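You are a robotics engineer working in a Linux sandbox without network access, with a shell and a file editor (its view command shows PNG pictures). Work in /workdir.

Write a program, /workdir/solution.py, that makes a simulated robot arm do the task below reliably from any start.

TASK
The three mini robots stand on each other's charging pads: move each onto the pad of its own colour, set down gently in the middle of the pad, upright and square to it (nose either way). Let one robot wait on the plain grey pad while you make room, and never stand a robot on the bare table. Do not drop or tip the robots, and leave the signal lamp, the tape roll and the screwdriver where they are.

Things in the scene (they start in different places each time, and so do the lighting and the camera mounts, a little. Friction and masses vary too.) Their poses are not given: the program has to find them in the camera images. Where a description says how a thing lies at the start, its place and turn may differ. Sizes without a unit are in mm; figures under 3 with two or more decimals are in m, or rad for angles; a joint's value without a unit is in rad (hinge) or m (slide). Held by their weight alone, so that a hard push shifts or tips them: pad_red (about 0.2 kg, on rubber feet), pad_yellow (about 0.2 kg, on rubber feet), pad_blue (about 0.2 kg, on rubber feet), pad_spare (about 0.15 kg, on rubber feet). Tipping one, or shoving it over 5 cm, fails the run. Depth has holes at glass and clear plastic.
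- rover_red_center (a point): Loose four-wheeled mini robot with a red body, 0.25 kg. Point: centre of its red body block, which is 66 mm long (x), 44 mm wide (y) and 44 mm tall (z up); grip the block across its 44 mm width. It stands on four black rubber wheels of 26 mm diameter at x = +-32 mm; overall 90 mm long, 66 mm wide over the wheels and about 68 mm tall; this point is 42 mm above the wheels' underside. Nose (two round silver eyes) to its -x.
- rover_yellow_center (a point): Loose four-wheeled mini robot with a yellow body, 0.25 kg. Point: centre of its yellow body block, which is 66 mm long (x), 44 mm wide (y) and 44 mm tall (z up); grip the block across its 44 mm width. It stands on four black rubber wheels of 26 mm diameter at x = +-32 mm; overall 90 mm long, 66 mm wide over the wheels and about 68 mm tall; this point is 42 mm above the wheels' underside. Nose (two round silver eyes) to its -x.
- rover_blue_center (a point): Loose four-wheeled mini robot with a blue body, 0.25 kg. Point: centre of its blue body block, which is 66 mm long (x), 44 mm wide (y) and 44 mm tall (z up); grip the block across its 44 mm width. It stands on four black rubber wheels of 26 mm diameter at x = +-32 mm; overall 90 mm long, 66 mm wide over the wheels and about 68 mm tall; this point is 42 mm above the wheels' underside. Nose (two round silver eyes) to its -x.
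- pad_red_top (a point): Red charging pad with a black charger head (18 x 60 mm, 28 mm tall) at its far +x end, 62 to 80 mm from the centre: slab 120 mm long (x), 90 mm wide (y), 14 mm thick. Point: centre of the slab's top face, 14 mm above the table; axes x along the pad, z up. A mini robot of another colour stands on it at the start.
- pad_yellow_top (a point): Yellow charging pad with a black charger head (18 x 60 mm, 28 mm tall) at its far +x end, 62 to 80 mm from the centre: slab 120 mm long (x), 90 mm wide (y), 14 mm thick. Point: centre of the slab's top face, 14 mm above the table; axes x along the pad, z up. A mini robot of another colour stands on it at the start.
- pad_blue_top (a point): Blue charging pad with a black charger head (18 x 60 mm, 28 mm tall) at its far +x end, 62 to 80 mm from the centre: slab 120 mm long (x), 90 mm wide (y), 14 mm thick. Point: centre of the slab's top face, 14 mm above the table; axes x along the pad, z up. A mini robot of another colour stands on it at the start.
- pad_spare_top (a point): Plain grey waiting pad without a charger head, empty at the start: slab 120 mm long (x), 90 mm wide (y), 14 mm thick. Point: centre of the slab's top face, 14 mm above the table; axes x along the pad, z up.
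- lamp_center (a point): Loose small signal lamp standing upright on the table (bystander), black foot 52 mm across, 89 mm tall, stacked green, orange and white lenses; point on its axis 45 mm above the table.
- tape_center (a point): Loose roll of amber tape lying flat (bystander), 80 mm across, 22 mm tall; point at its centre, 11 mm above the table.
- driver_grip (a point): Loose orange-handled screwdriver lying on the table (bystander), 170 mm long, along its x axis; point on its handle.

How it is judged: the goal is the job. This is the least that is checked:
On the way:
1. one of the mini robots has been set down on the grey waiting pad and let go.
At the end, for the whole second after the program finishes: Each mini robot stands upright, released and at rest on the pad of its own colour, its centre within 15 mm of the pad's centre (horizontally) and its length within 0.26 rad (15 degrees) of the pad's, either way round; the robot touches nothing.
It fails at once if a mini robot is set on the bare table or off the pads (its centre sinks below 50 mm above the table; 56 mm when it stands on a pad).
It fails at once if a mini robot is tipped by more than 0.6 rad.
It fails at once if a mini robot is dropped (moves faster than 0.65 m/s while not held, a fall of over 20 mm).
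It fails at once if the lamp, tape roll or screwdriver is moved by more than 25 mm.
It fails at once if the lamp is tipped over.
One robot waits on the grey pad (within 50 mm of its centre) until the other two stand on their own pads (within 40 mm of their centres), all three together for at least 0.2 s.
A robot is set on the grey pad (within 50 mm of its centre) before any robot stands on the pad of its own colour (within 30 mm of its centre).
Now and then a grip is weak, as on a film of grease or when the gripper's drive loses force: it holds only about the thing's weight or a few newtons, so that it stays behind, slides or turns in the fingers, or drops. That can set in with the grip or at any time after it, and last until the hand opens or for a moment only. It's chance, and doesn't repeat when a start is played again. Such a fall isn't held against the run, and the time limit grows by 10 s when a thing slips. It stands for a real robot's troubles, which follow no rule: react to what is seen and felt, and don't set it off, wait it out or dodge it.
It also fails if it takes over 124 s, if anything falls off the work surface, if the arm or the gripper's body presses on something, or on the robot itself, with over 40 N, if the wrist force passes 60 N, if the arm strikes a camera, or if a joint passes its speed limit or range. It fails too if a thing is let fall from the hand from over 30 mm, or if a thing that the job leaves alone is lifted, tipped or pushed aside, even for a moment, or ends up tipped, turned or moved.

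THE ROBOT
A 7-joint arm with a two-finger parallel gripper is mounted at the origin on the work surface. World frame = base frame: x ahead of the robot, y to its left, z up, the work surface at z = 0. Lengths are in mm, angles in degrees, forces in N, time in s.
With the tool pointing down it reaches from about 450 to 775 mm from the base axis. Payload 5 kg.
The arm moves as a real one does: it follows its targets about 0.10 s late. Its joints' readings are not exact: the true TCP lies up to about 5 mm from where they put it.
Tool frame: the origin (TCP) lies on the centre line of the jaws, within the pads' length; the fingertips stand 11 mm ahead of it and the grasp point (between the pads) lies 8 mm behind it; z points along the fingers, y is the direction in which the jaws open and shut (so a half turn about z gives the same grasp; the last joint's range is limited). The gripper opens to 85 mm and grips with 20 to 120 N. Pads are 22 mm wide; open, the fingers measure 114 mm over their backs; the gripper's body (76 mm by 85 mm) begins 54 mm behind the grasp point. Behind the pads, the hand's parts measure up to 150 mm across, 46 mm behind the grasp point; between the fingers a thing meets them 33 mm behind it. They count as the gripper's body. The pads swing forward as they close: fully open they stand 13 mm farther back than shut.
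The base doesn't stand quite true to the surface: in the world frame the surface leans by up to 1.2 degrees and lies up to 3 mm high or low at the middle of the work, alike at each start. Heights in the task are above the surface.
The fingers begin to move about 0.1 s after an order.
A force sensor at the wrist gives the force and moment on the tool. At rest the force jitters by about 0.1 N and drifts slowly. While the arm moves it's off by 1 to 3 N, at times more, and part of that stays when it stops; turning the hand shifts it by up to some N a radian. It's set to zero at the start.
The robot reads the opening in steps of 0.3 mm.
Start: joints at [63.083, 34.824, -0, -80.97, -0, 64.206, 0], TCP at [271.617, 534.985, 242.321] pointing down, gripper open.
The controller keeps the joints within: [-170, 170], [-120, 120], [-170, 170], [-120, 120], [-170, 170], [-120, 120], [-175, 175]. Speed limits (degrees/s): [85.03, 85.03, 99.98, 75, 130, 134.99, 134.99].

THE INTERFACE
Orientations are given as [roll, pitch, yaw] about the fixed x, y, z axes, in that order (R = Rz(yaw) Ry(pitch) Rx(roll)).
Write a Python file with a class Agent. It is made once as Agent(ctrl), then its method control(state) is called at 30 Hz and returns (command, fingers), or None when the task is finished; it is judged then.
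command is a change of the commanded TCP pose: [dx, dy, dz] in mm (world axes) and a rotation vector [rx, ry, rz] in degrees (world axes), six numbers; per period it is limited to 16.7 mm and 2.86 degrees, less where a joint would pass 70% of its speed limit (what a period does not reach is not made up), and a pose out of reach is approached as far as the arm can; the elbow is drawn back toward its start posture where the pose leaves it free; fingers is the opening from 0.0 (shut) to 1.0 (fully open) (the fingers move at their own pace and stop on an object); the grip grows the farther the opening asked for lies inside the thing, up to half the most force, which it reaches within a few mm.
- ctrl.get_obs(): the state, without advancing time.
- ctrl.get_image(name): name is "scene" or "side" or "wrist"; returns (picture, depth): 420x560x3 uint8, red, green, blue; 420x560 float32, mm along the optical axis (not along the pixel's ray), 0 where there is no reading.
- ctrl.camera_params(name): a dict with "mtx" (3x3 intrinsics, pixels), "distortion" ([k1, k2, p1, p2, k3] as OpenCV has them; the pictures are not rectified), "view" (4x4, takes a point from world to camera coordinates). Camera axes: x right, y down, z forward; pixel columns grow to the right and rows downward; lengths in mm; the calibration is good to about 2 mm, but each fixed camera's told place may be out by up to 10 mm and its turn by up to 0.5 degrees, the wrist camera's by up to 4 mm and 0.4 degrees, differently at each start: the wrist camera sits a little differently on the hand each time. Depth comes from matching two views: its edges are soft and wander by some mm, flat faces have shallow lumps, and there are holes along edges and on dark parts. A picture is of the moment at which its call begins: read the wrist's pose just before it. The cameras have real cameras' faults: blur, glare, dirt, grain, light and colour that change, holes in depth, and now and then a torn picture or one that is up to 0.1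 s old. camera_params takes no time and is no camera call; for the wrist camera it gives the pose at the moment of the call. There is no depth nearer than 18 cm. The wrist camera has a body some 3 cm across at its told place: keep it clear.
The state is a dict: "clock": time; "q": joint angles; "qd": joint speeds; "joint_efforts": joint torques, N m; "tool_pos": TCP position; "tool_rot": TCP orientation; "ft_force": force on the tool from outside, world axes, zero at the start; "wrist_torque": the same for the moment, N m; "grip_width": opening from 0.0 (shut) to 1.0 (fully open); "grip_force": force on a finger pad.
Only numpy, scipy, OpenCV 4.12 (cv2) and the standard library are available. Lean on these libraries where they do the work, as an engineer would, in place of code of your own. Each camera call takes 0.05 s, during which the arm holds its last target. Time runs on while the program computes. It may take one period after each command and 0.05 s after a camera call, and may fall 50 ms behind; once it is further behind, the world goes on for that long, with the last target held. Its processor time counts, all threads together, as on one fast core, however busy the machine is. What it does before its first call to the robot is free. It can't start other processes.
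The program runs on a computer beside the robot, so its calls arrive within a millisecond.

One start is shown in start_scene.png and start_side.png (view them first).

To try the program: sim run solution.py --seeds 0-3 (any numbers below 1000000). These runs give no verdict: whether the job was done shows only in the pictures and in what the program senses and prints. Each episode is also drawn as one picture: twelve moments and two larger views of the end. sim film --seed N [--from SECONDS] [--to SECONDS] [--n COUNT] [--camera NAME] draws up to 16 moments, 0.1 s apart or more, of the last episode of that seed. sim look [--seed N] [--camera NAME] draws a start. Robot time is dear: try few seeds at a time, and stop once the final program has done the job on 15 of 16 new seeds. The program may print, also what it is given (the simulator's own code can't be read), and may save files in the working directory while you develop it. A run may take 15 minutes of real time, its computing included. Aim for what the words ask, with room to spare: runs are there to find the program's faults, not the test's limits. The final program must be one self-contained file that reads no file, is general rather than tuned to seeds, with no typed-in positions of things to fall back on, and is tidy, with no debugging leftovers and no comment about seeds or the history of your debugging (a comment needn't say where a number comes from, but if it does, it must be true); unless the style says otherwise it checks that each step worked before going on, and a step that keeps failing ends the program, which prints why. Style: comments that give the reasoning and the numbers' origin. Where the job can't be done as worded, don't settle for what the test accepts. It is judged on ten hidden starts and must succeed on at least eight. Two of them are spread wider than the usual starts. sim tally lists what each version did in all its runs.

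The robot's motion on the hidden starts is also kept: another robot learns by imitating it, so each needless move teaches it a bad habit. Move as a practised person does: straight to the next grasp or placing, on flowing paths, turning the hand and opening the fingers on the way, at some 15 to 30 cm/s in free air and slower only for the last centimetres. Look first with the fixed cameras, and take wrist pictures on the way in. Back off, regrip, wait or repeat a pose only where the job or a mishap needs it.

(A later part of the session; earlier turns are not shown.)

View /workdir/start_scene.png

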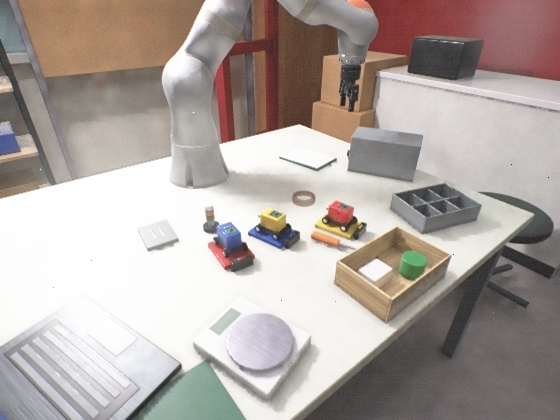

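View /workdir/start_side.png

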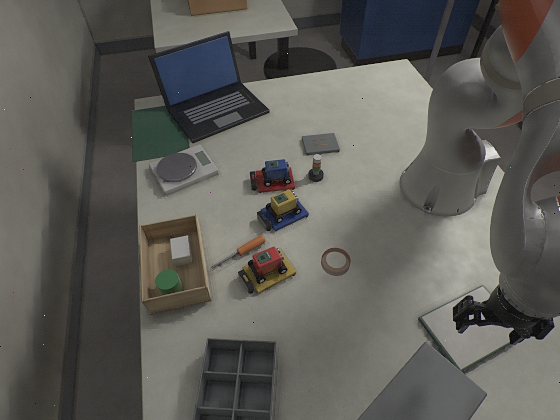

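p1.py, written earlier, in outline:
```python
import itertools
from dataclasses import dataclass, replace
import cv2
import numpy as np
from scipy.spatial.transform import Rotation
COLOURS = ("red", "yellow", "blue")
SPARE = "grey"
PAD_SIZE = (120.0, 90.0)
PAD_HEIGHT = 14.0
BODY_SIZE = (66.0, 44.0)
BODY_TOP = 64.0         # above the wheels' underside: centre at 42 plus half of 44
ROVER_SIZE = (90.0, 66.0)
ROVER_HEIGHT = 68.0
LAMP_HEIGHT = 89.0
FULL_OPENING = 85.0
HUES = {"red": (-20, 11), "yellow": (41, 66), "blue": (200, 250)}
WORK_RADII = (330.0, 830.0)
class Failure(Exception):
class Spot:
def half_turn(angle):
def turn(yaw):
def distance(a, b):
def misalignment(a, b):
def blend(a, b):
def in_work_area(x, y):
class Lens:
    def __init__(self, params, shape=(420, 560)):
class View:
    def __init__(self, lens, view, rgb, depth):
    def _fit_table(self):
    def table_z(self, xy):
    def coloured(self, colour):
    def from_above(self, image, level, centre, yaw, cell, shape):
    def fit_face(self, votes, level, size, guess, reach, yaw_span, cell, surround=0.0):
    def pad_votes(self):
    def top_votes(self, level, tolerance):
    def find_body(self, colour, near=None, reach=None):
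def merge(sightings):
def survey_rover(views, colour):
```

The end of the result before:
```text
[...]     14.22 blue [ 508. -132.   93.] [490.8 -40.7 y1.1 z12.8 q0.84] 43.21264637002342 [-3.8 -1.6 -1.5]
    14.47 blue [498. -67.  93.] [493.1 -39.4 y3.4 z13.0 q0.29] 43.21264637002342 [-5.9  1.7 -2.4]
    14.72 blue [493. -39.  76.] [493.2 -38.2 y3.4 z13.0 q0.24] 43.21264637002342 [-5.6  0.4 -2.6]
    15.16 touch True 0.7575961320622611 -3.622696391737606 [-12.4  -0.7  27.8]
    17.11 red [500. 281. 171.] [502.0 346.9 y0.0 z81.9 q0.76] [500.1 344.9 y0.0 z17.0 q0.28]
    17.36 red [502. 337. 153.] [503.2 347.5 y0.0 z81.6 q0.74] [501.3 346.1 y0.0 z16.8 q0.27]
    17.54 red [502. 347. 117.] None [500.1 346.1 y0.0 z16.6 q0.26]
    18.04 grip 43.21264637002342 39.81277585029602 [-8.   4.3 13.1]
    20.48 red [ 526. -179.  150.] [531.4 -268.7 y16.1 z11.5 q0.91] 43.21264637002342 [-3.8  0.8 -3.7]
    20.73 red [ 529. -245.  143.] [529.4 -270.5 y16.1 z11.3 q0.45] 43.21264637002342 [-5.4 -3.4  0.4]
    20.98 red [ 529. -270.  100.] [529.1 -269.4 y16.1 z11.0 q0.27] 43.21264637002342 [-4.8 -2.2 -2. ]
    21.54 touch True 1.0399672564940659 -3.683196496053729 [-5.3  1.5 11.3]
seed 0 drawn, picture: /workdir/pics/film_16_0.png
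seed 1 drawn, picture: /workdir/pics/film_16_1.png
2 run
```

```bash
cd /workdir; cat > lg.py <<'E'
import pickle,numpy as np,sys,glob,cv2
np.set_printoptions(precision=1,suppress=True,linewidth=200)
def load(f):
    o=[];h=open(f,'rb')
    while True:
        try:o.append(pickle.load(h))
        except Exception:break
    return [e[1:] for e in o if e[0]=='st'],[e[1:] for e in o if e[0]=='im']
def trace(f,a,b,k=1):
    for st,sent,fi in load(f)[0][::k]:
        if a<=st['clock']<=b: print('%.2f'%st['clock'],sent[:3],st['tool_pos'],'F',st['ft_force'],'M',st['wrist_torque']*1000,'w%.1f g%.1f %.2f'%(st['grip_width']*85,st['grip_force'],fi))
def sheet(f,a=0,b=999,out='m.png',sc=.7,n=4):
    t=[]
    for nm,st,p,im,d in load(f)[1]:
        if a<=st['clock']<=b:
            im=cv2.resize(im[...,::-1],None,fx=sc,fy=sc,interpolation=cv2.INTER_AREA);cv2.putText(im,'%.2f'%st['clock'],(5,20),0,.6,(0,0,255),2);t.append(im)
    t+=[t[0]*0]*(-len(t)%n)
    cv2.imwrite(out,np.vstack([np.hstack(t[i:i+n]) for i in range(0,len(t),n)]))
E
python3 -c "
from lg import *
f='logs/1799224130590344839.pkl'
trace(f,6.1,9.9);sheet(f,1,14)"
```

View /workdir/m.png

View /workdir/pics/film_16_0.png

```text
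6.12 [572.4 -61.1 120.9] [571.6 -47.1 155.1] F [  6.1 -10.2   2.9] M [-425.8 -184.4 -106.1] w66.1 g0.0 0.78
6.21 [572.3 -61.3 113.5] [572.1 -57.8 139.4] F [  5.1 -11.   -2.1] M [-435.8 -143.6 -108.1] w66.1 g0.0 0.78
6.24 [572.1 -61.6 106.2] [572.4 -59.5 134. ] F [ 6.7 -9.4  4.7] M [-354.7 -258.6 -102.2] w66.1 g0.0 0.78
6.28 [571.9 -61.9  99. ] [572.6 -60.5 127. ] F [ 6.4 -9.   1.3] M [-334.1 -251.8 -104.1] w66.1 g0.0 0.78
6.31 [571.8 -62.   86.3] [572.5 -61.  119.4] F [ 6.1 -9.1 -0. ] M [-304.  -218.6  -98.6] w66.1 g0.0 0.78
6.34 [571.8 -62.   74.7] [572.3 -61.4 111.8] F [ 5.8 -8.4  1.4] M [-285.2 -184.7  -99.2] w66.1 g0.0 0.78
6.42 [571.8 -62.   69. ] [571.8 -61.9  92.8] F [ 4.5 -8.1 -4.1] M [-290.5 -110.4  -98.8] w66.1 g0.0 0.78
6.46 [571.8 -62.   64.1] [571.8 -62.   87.1] F [ 7.1 -8.4  2.7] M [-295.8 -261.5 -110.1] w66.1 g0.0 0.78
6.49 [571.8 -62.   60.2] [572.  -62.   80.6] F [ 6.5 -8.1 -0.9] M [-291.6 -241.7  -96.2] w66.1 g0.0 0.78
6.53 [571.8 -62.   57.2] [571.9 -62.1  74.2] F [ 6.4 -8.8 -1.4] M [-293.6 -230.  -104.3] w66.1 g0.0 0.78
6.56 [571.8 -62.   55.1] [571.8 -62.1  68.6] F [ 5.8 -9.1 -1.8] M [-294.3 -215.4 -110.7] w66.1 g0.0 0.78
6.59 [571.8 -62.   53.8] [571.7 -62.1  64. ] F [ 6.7 -8.2 -2. ] M [-294.1 -225.8 -103.6] w66.1 g0.0 0.78
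6.62 [571.8 -62.   53.2] [571.7 -62.1  60.2] F [ 6.6 -8.  -1.3] M [-293.3 -215.7 -104.3] w66.1 g0.0 0.35
6.66 [571.8 -62.   53. ] [571.7 -62.   57.5] F [ 7.5 -7.9 -1.4] M [-288.  -217.9 -107.5] w66.1 g0.0 0.35
6.69 [571.8 -62.   53. ] [571.6 -62.1  55.5] F [ 7.5 -7.9 -0.9] M [-293.4 -221.5 -107.9] w66.1 g0.0 0.35
6.72 [571.8 -62.   53. ] [571.6 -62.   54.2] F [ 7.2 -8.1 -0.7] M [-289.8 -219.5 -102.1] w66.1 g0.0 0.35
6.76 [571.8 -62.   53. ] [571.7 -62.1  53.5] F [ 6.9 -8.  -0.6] M [-289.7 -228.1  -99.2] w62.6 g0.0 0.35
6.79 [571.8 -62.   53. ] [571.7 -62.   53.2] F [ 6.9 -8.  -0.3] M [-288.5 -223.3 -101.4] w57.7 g0.0 0.35
6.83 [571.8 -62.   53. ] [571.7 -62.   53. ] F [ 7.  -7.9  0.1] M [-284.1 -223.7 -104.2] w52.9 g0.0 0.35
6.86 [571.8 -62.   53. ] [571.8 -62.   53. ] F [ 6.7 -8.   0. ] M [-283.9 -228.4 -109. ] w48.0 g0.0 0.35
6.89 [571.8 -62.   53. ] [571.8 -62.1  53. ] F [ 4.1 -7.3 21.8] M [-211.6  137.8   15. ] w43.2 g42.0 0.35
6.97 [571.8 -62.   53.5] [571.9 -62.1  53.1] F [ 5.  -7.3  7.9] M [-284.3  211.8 -158.5] w43.2 g59.6 0.35
7.01 [571.8 -62.   54.9] [571.9 -62.1  53.2] F [ 5.3 -7.5  7. ] M [-302.   175.5 -161.3] w43.2 g59.7 0.35
7.04 [571.8 -62.   57.3] [571.8 -62.   53.3] F [ 6.2 -7.5  1.7] M [-279.   -28.3 -159.7] w43.2 g60.4 0.35
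7.08 [571.8 -62.   61. ] [571.8 -62.   53.5] F [ 6.9 -7.9 -3.4] M [-301.6 -220.6 -104.1] w43.2 g61.0 0.35
7.11 [571.8 -62.   65.9] [571.7 -62.   54.5] F [ 6.8 -7.6 -4. ] M [-296.4 -222.5 -101.5] w43.2 g61.0 0.35
7.14 [571.8 -62.   71.9] [571.6 -62.   56.3] F [ 6.9 -7.7 -3.9] M [-300.8 -228.2 -104.8] w43.2 g61.0 0.35
7.17 [571.8 -62.   78.7] [571.5 -62.   59.2] F [ 6.6 -7.6 -4.5] M [-296.  -228.5 -102.2] w43.2 g61.0 0.35
7.21 [571.8 -61.7  86. ] [571.5 -62.   63.2] F [ 6.7 -7.8 -4.5] M [-309.6 -226.4 -105.5] w43.2 g61.0 0.35
7.24 [571.6 -60.9  93.3] [571.5 -62.   68.3] F [ 7.1 -7.7 -5. ] M [-312.2 -233.1  -91.2] w43.2 g61.0 0.35
7.28 [571.3 -59.3 100.6] [571.6 -61.9  74.3] F [ 6.9 -8.5 -4.3] M [-325.6 -238.8  -99.8] w43.2 g61.0 0.35
7.31 [570.8 -56.7 108. ] [571.6 -61.7  80.9] F [ 7.4 -8.5 -3.2] M [-348.9 -237.1 -107.9] w43.2 g61.0 0.35
7.34 [570.  -53.  115.3] [571.5 -61.1  88. ] F [ 8.3 -9.7 -2.7] M [-382.7 -244.9 -109.1] w43.2 g61.0 0.35
7.38 [569.  -48.  122.6] [571.3 -59.9  95.2] F [ 7.9 -9.5 -2.6] M [-414.4 -253.8  -97.6] w43.2 g61.0 0.35
7.41 [567.8 -41.9 129.8] [571.  -57.9 102.5] F [ 6.9 -9.4 -2.2] M [-452.4 -260.5  -99.1] w43.2 g61.0 0.35
7.44 [566.3 -34.8 136.5] [570.4 -54.9 109.8] F [ 6.8 -9.2 -2.8] M [-466.2 -265.4 -102.7] w43.2 g61.0 0.35
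7.47 [564.7 -26.7 142.2] [569.5 -50.8 117.1] F [ 7.1 -9.8 -2.2] M [-461.8 -268.5 -100.5] w43.2 g61.0 0.35
7.51 [563.  -18.1 146.8] [568.5 -45.6 124.3] F [  7.  -10.   -2.1] M [-451.7 -259.7 -104. ] w43.2 g61.0 0.35
7.54 [561.1  -9.  150.1] [567.4 -39.2 131.1] F [ 7.6 -9.4 -1.3] M [-435.9 -251.  -105. ] w43.2 g61.0 0.35
7.58 [559.3   0.2 152.3] [566.  -31.9 137.2] F [ 7.7 -9.4 -1.4] M [-405.4 -249.2 -102. ] w43.2 g61.0 0.35
7.61 [557.4   9.3 153.3] [564.4 -23.9 142.5] F [ 7.  -9.3 -0.8] M [-386.1 -238.5 -109.3] w43.2 g61.0 0.35
7.64 [555.6  18.5 153.7] [562.8 -15.3 146.6] F [ 6.7 -9.2 -0.3] M [-344.1 -235.5 -111.5] w43.2 g61.0 0.35
7.67 [553.7  27.6 153.7] [561.   -6.5 149.6] F [ 6.2 -8.5 -0.4] M [-319.2 -218.8 -103. ] w43.2 g61.0 0.35
7.71 [551.9  36.7 153.7] [559.2   2.6 151.6] F [ 6.7 -7.5 -0.6] M [-311.4 -227.7 -110.9] w43.2 g61.0 0.35
7.74 [550.   45.9 153.7] [557.3  11.7 152.7] F [ 6.6 -7.8 -1. ] M [-296.3 -232.  -101.3] w43.2 g61.0 0.35
7.78 [548.2  55.1 153.7] [555.4  20.9 153.2] F [ 6.7 -8.  -1.7] M [-304.6 -231.7  -94.7] w43.2 g61.0 0.35
7.81 [546.3  64.2 153.7] [553.5  30.  153.5] F [ 7.5 -7.6 -2.4] M [-305.6 -223.1 -103.4] w43.2 g61.0 0.35
7.84 [544.5  73.4 153.7] [551.6  39.2 153.6] F [ 7.3 -7.9 -2. ] M [-299.3 -227.4 -101.9] w43.2 g61.0 0.35
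7.88 [542.6  82.5 153.7] [549.7  48.3 153.6] F [ 7.2 -7.3 -1.8] M [-300.  -227.3 -108.5] w43.2 g61.0 0.35
7.91 [540.8  91.6 153.7] [547.8  57.5 153.6] F [ 6.6 -6.9 -1.4] M [-300.2 -226.1 -107.4] w43.2 g61.0 0.35
7.94 [538.9 100.8 153.7] [546.   66.6 153.6] F [ 6.6 -7.7 -1.5] M [-306.5 -218.6 -105.2] w43.2 g61.0 0.35
7.97 [537.1 109.9 153.7] [544.1  75.8 153.6] F [ 6.3 -8.3 -2.6] M [-308.6 -227.8 -107.2] w43.2 g61.0 0.35
8.01 [535.3 119.1 153.7] [542.4  84.9 153.7] F [ 6.7 -8.8 -2.5] M [-296.5 -239.4 -106.1] w43.2 g61.0 0.35
8.04 [533.4 128.2 153.7] [540.5  94.  153.7] F [ 6.6 -8.1 -2.8] M [-300.6 -230.1 -107. ] w43.2 g61.0 0.35
8.07 [531.6 137.4 153.7] [538.6 103.2 153.6] F [ 6.9 -7.3 -2.6] M [-299.6 -226.   -99.4] w43.2 g61.0 0.35
8.11 [529.7 146.5 153.7] [536.7 112.4 153.7] F [ 6.8 -8.4 -1.7] M [-299.9 -229.6 -102. ] w43.2 g61.0 0.35
8.14 [527.1 159.3 153.7] [534.9 121.5 153.6] F [ 6.1 -8.7 -2.2] M [-300.2 -230.3 -110.6] w43.2 g61.0 0.35
8.18 [524.6 172.  153.5] [533.  130.7 153.7] F [ 6.3 -8.3 -2.2] M [-353.9 -222.5  -99.3] w43.2 g61.0 0.35
8.26 [522.  184.7 152.7] [528.6 152.5 153.7] F [ 6.2 -3.3 -2.3] M [  93.8 -127.5  -95.1] w43.2 g61.1 0.35
8.29 [519.7 196.  151. ] [527.3 158.5 153.6] F [  8.4 -13.4  -2.4] M [-670.6 -289.8 -112.1] w43.2 g61.1 0.35
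8.32 [518.2 203.7 148.7] [525.8 166.5 153.4] F [  8.  -14.6  -1.1] M [-655.4 -288.2 -109. ] w43.2 g61.1 0.35
8.36 [516.8 210.4 145.4] [523.9 176.6 152.8] F [  7.  -11.   -0.9] M [-393.3 -264.1 -114.7] w43.2 g61.1 0.35
8.39 [515.  219.6 137.4] [521.9 187.1 151.6] F [ 6.6 -6.1  0. ] M [-124.8 -189.6  -97.2] w43.2 g61.1 0.35
8.43 [513.8 225.1 126.8] [519.9 196.4 149.6] F [ 5.8 -6.6  0.6] M [-145.5 -153.7 -108.7] w43.2 g61.1 0.35
8.51 [513.5 226.8 120. ] [516.  214.4 140.8] F [ 4.  -2.6 -3.2] M [ 29.7  -4.7 -94. ] w43.2 g61.1 0.35
8.54 [513.3 227.7 112.7] [515.3 218.4 137. ] F [ 7.4 -8.1  2.4] M [-292.5 -259.9 -104.9] w43.2 g61.1 0.35
8.57 [513.3 228.  105.4] [514.8 221.9 131.5] F [ 7.2 -6.8 -1. ] M [-175.2 -238.2  -98.9] w43.2 g61.1 0.35
8.61 [513.2 228.1  98.1] [514.2 224.6 124.9] F [ 6.5 -7.1 -2.2] M [-153.8 -211.1 -103.4] w43.2 g61.1 0.35
8.64 [513.2 228.1  86.2] [513.8 226.3 117.8] F [ 6.5 -7.9 -2.2] M [-177.3 -207.5 -107.8] w43.2 g61.1 0.35
8.68 [513.2 228.1  76.3] [513.5 227.3 110.6] F [ 6.3 -7.9 -1.6] M [-236.8 -166.5 -105.2] w43.2 g61.1 0.35
8.76 [513.2 228.1  71.8] [513.  227.9  92.3] F [ 6.5 -8.2 -6.1] M [-348.2  -93.3  -95.5] w43.2 g61.1 0.35
8.79 [513.2 228.1  68.3] [513.  228.   87.1] F [ 8.  -7.9 -0. ] M [-284.1 -257.5 -108.9] w43.2 g61.1 0.35
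8.82 [513.2 228.1  65.6] [513.2 228.   81.5] F [ 7.4 -7.8 -4.1] M [-282.  -273.9 -112.2] w43.2 g61.1 0.35
8.86 [513.2 228.1  63.6] [513.1 228.   76.2] F [ 6.5 -8.1 -5.1] M [-291.8 -238.  -101.9] w43.2 g61.1 0.35
8.89 [513.2 228.1  62. ] [513.1 228.   71.8] F [ 6.7 -8.7 -4.2] M [-297.3 -227.  -105.1] w43.2 g61.1 0.35
8.93 [513.2 228.1  61. ] [513.  227.9  68.3] F [ 6.5 -8.3 -3.5] M [-290.6 -224.2  -99.8] w43.2 g61.1 0.35
8.96 [513.2 228.1  60.2] [513.  227.9  65.7] F [ 6.8 -8.7 -3.7] M [-294.7 -221.5 -102.8] w43.2 g61.1 0.35
8.99 [513.2 228.1  59.5] [513.  227.9  63.6] F [ 6.8 -8.6 -2.8] M [-298.  -233.2  -98.9] w43.2 g61.1 0.35
9.03 [513.2 228.1  58.9] [513.  228.   62.1] F [ 6.9 -8.3 -2.7] M [-303.6 -223.3 -107.1] w43.2 g61.1 0.35
9.06 [513.2 228.1  58.2] [513. 228.  61.] F [ 6.6 -8.3 -2.7] M [-306.  -226.9 -107.2] w43.2 g61.1 0.35
9.09 [513.2 228.1  57.5] [513.1 228.   60.1] F [ 6.6 -8.4 -2.2] M [-293.5 -225.5  -99.8] w43.2 g61.1 0.35
9.12 [513.2 228.1  56.9] [513.1 228.   59.3] F [ 7.  -8.2 -2. ] M [-295.8 -224.3  -97.4] w43.2 g61.1 0.35
9.16 [513.2 228.1  56.2] [513.1 228.   58.6] F [ 7.1 -8.1 -2.2] M [-295.6 -222.5 -107.3] w43.2 g61.1 0.35
9.19 [513.2 228.1  55.5] [513.2 228.   57.9] F [ 6.9 -8.5 -2.1] M [-305.6 -231.6 -109.4] w43.2 g61.1 0.35
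9.22 [513.2 228.1  54.9] [513.1 228.   57.3] F [ 6.8 -8.3 -2.5] M [-297.3 -230.6 -104.5] w43.2 g61.1 0.35
9.26 [513.2 228.1  54.2] [513.2 228.   56.6] F [ 6.9 -8.2 -2.1] M [-301.  -226.6 -111.6] w43.2 g61.1 0.35
9.29 [513.2 228.1  53.5] [513.2 228.   55.9] F [ 7.2 -8.2 -2.4] M [-294.5 -233.7  -99.5] w43.2 g61.1 0.35
9.32 [513.2 228.1  52.9] [513.2 228.   55.3] F [ 7.1 -8.1 -2.1] M [-292.7 -229.5 -103.6] w43.2 g61.1 0.35
9.36 [513.2 228.1  54.8] [513.2 228.   54.8] F [ -0.8 -11.6  35.3] M [-1045.8  1317.1   -97.2] w43.2 g65.3 0.78
9.39 [513.2 228.1  54.8] [513.3 228.1  54.6] F [ -6.3 -14.1  55. ] M [-1582.1  2434.8   -91.7] w43.2 g67.7 0.78
9.43 [513.2 228.1  54.8] [513.3 228.1  54.7] F [ -3.5 -13.1  39.5] M [-1381.6  1949.8   -98.9] w43.2 g66.4 0.78
9.46 [513.2 228.1  54.8] [513.3 228.   54.9] F [ -0.2 -11.6  22.2] M [-1023.5  1256.5  -106.1] w43.2 g64.3 0.78
9.49 [513.2 228.1  54.8] [513.3 228.1  54.8] F [ 7.2 -8.   0.3] M [-286.5 -252.6 -105.7] w46.8 g0.0 0.78
9.53 [513.2 228.1  54.9] [513.3 228.1  54.8] F [ 7.  -8.2  0.2] M [-298.  -219.1 -104.3] w51.3 g0.0 0.78
9.56 [513.2 228.1  55.4] [513.3 228.1  54.8] F [ 7.1 -8.   0.3] M [-298.5 -218.6 -103.4] w56.1 g0.0 0.78
9.59 [513.2 228.1  56.7] [513.3 228.   54.8] F [ 7.1 -8.2  0.1] M [-284.5 -225.9 -109.6] w60.9 g0.0 0.78
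9.62 [513.2 228.1  59.1] [513.2 228.   54.9] F [ 7.3 -8.1  0.1] M [-304.9 -227.7 -101.2] w65.1 g0.0 0.78
9.66 [513.2 228.1  62.8] [513.2 228.   55.3] F [ 7.2 -8.5 -0.7] M [-298.5 -236.  -105.6] w65.8 g0.0 0.78
9.69 [513.2 228.1  67.7] [513.1 228.   56.3] F [ 7.3 -8.1 -1.4] M [-296.4 -241.5 -102.5] w66.1 g0.0 0.78
9.72 [513.2 228.1  73.7] [513.1 228.   58.2] F [ 6.8 -8.2 -2.3] M [-302.5 -233.6 -106.3] w66.1 g0.0 0.78
9.76 [513.2 228.1  80.5] [513.  228.   61.1] F [ 7.2 -8.3 -2. ] M [-304.  -229.4 -109.1] w66.1 g0.0 0.78
9.79 [513.2 228.1  87.8] [513.  227.9  65.1] F [ 6.6 -7.9 -2. ] M [-286.6 -228.   -99.1] w66.1 g0.0 0.78
9.82 [513.2 228.   95.1] [513.  227.9  70.2] F [ 7.4 -8.1 -1.9] M [-301.  -217.4 -101. ] w66.1 g0.0 0.78
9.86 [513.3 227.6 102.5] [513.1 228.   76.2] F [ 6.3 -8.4 -1.3] M [-285.1 -209.  -100.8] w66.1 g0.0 0.78
9.89 [513.3 226.7 109.8] [513.1 228.   82.9] F [ 6.1 -8.1 -1.1] M [-296.8 -222.3  -98.6] w66.1 g0.0 0.78
```

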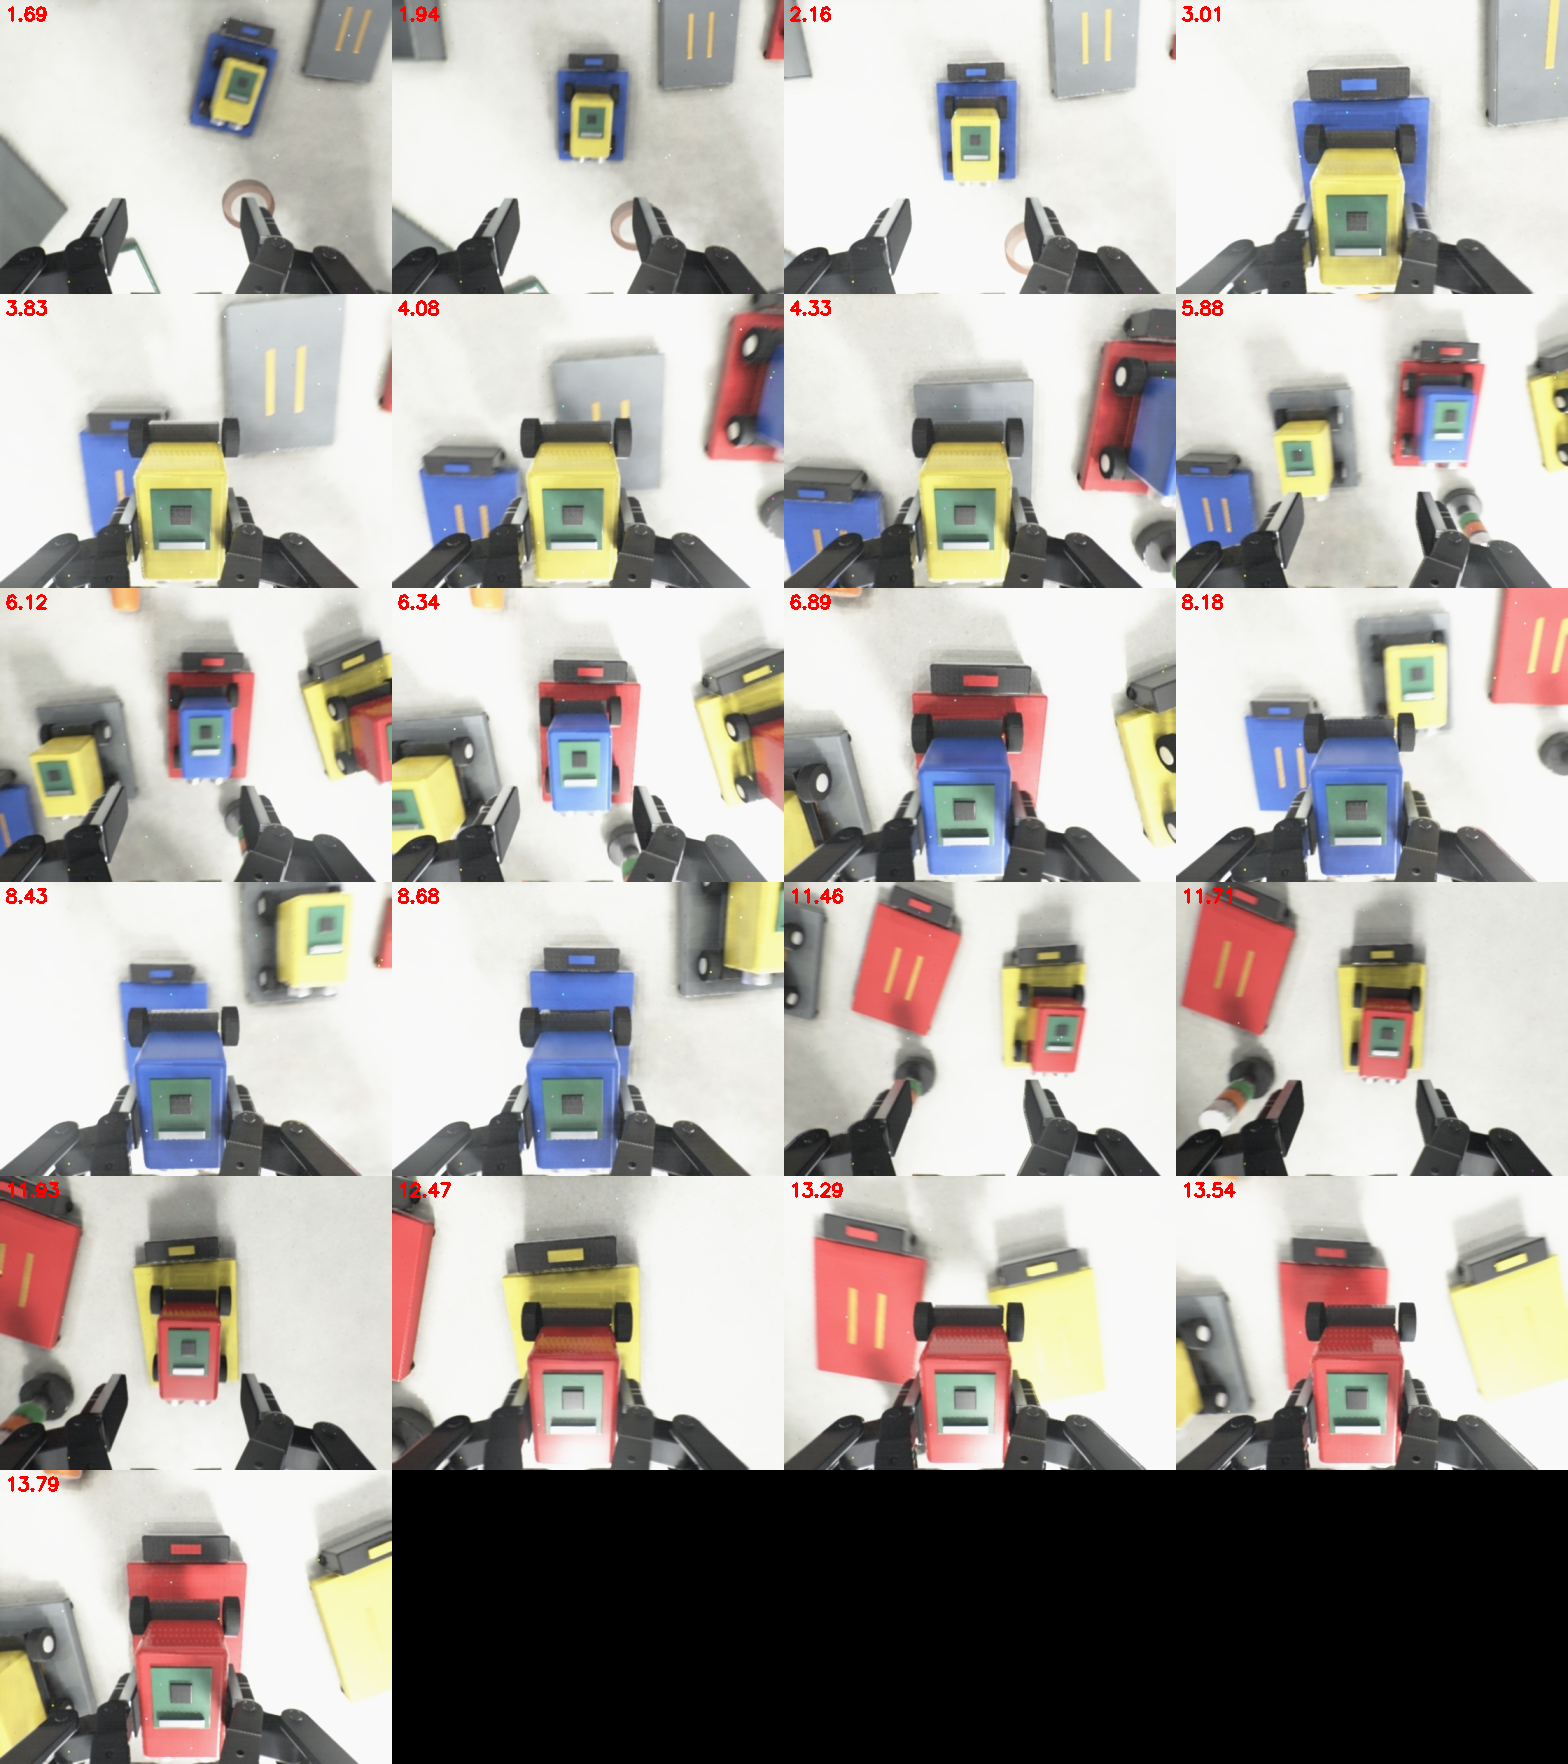

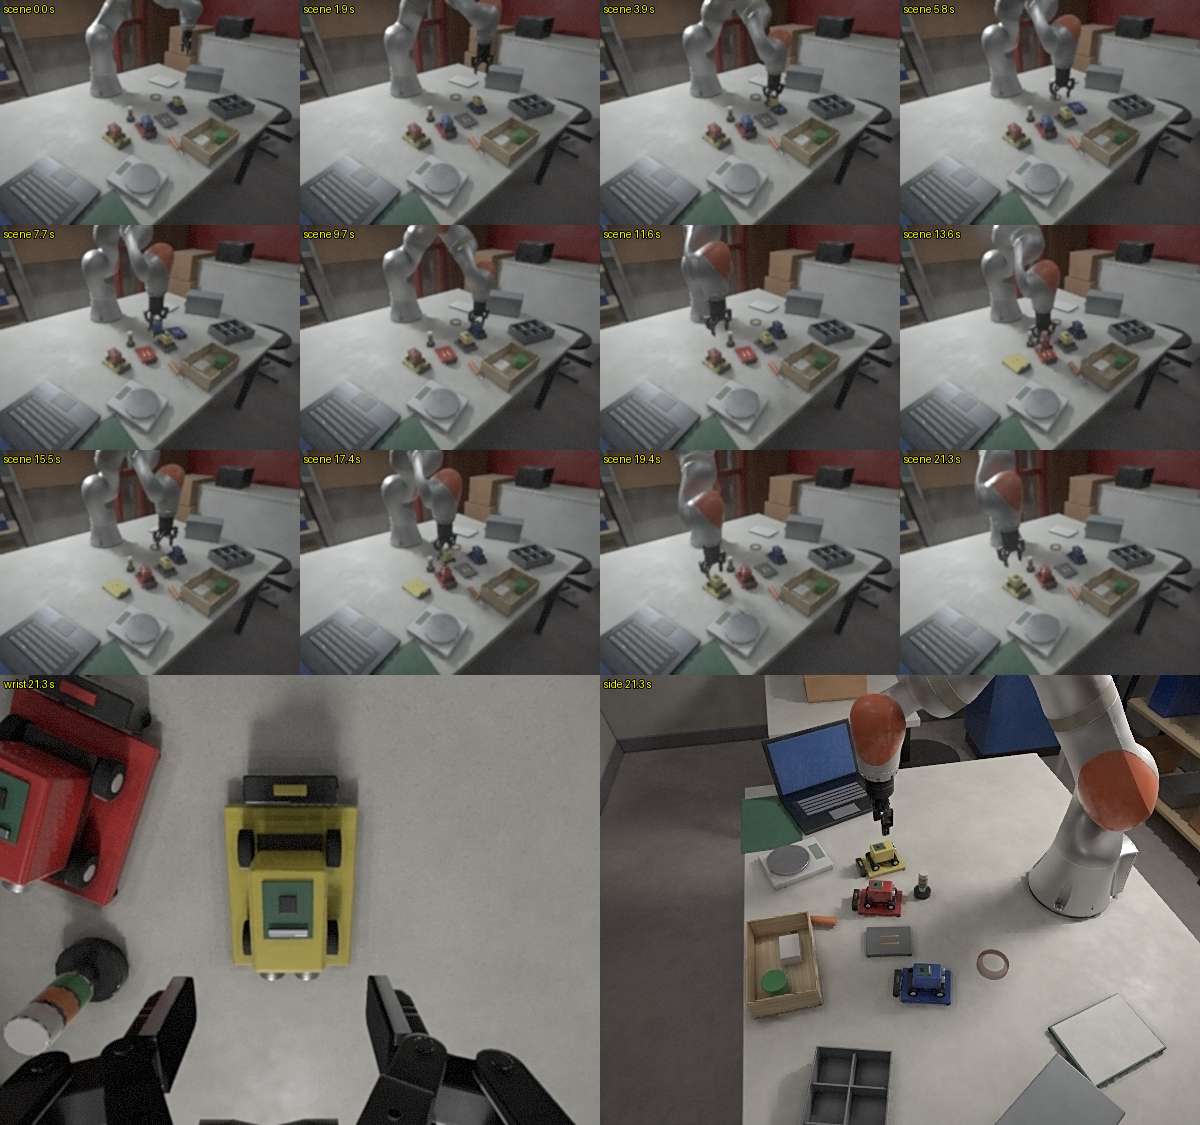

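```bash
cd /workdir; cat > t3.py <<'E'
from lg import *
from p1 import *
from scipy.optimize import least_squares
np.set_printoptions(precision=2)
for f in sorted(glob.glob('logs/*')):
    S,I=load(f)
    t=np.array([s[0]['clock'] for s in S]);m=np.array([s[0]['tool_pos'] for s in S]);c=np.array([s[1][:3] for s in S]);q=np.array([s[0]['q'] for s in S])
    issue=t[1:]-1/30; d=np.diff(np.vstack([m[0],c]),axis=0)[:-1]
    def pred(p): return m[0]+np.clip((t[:,None]-issue[None]-p[0])/p[1],0,1)@d
    r=least_squares(lambda p:(pred(p)-m).ravel(),[.05,.1]);print(r.x*1000,np.abs(r.fun).max(),r.fun.std())
    D=np.hypot(np.hypot(m[:,0],m[:,1]),m[:,2]-72);e=np.degrees(np.arccos((D*D-420**2-400**2)/(2*420*400)))+q[:,3];print('elbow',e.min(),e.max())
    for nm,st,p,im,dep in I:
        if nm=='wrist' and st['grip_force']>10:
            v=View(Lens(p),p['view'],im,dep);v.coloured('red');h,s,val=v._hsv
            k=((h>100)&(h<185)&(s>.12)&(val>.05)).astype(np.uint8);k=cv2.morphologyEx(k,cv2.MORPH_OPEN,np.ones((3,3)))
            cs=max(cv2.findContours(k,0,1)[0],key=cv2.contourArea);M=cv2.moments(cv2.convexHull(cs))
            print('%.2f'%st['clock'],np.array([M['m10']/M['m00'],M['m01']/M['m00'],(12*M['mu20']/M['m00'])**.5,(12*M['mu02']/M['m00'])**.5]),np.median(h[k>0]),np.median(s[k>0]))
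E
python3 t3.py
```

```text
[ 41.05 133.5 ] 0.9547814945534299 0.20717405903080416
elbow -1.170792060066745 0.02620262917075422
3.56 [246.42 315.09  80.3   80.52] 159.09456 0.34040153
4.71 [246.94 314.72  80.88  80.03] 157.96095 0.404949
4.96 [247.03 314.38  80.72  79.4 ] 155.95714 0.39154908
5.21 [247.06 314.17  80.82  79.14] 155.19656 0.3975182
8.61 [246.31 322.46  80.92  79.71] 145.38583 0.3237422
9.26 [247.51 322.14  82.2   80.06] 148.35411 0.38020805
9.51 [246.86 324.03  82.04  83.65] 154.72864 0.35097522
9.76 [246.96 324.04  81.94  83.63] 156.04526 0.34598747
13.12 [245.79 321.85  81.49  82.58] 150.2609 0.32584453
14.18 [246.38 321.64  81.28  82.25] 150.64272 0.34076422
14.43 [246.38 321.68  81.27  82.24] 150.37732 0.3569037
14.68 [246.63 322.01  80.91  82.59] 148.9974 0.3400672
18.04 [246.48 318.69  80.29  78.26] 151.33151 0.3005173
20.43 [246.53 320.16  80.92  81.14] 148.28337 0.29109132
20.68 [246.87 318.49  80.98  77.89] 148.71564 0.30479437
20.93 [246.48 320.03  80.64  82.17] 149.68135 0.32407403
[ 41.38 132.79] 1.0136724458043886 0.21914178456147596
elbow -0.8644887092280982 0.023344113188798588
3.01 [258.21 319.64  81.15  79.76] 148.0599 0.2251655
3.83 [258.63 321.15  81.38  83.17] 147.09451 0.23076913
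4.08 [258.62 321.35  81.54  83.7 ] 148.23367 0.2307692
4.33 [258.59 321.37  81.55  83.73] 149.39911 0.2239999
6.89 [258.11 323.16  81.35  83.24] 144.90564 0.22580642
8.18 [258.3  322.94  81.12  82.64] 146.38435 0.23782752
8.43 [258.2  323.01  81.09  82.63] 147.02353 0.23943654
8.68 [258.34 323.03  80.78  82.63] 148.80902 0.23529407
12.47 [254.5  302.11  77.66  37.94] 146.01825 0.15384611
13.29 [256.27 320.6   76.64  75.53] 145.7969 0.18784527
13.54 [258.07 323.35  79.37  80.81] 145.1109 0.21874996
13.79 [258.26 323.6   79.57  81.35] 145.36804 0.22916661
16.32 [259.3  320.95  80.78  82.82] 149.4451 0.21917804
17.68 [256.34 316.63  79.15  77.22] 145.45403 0.18749994
17.93 [256.82 304.95  81.55  52.18] 146.80257 0.1813471
18.18 [258.65 305.18  81.71  52.55] 149.60873 0.16753088
```

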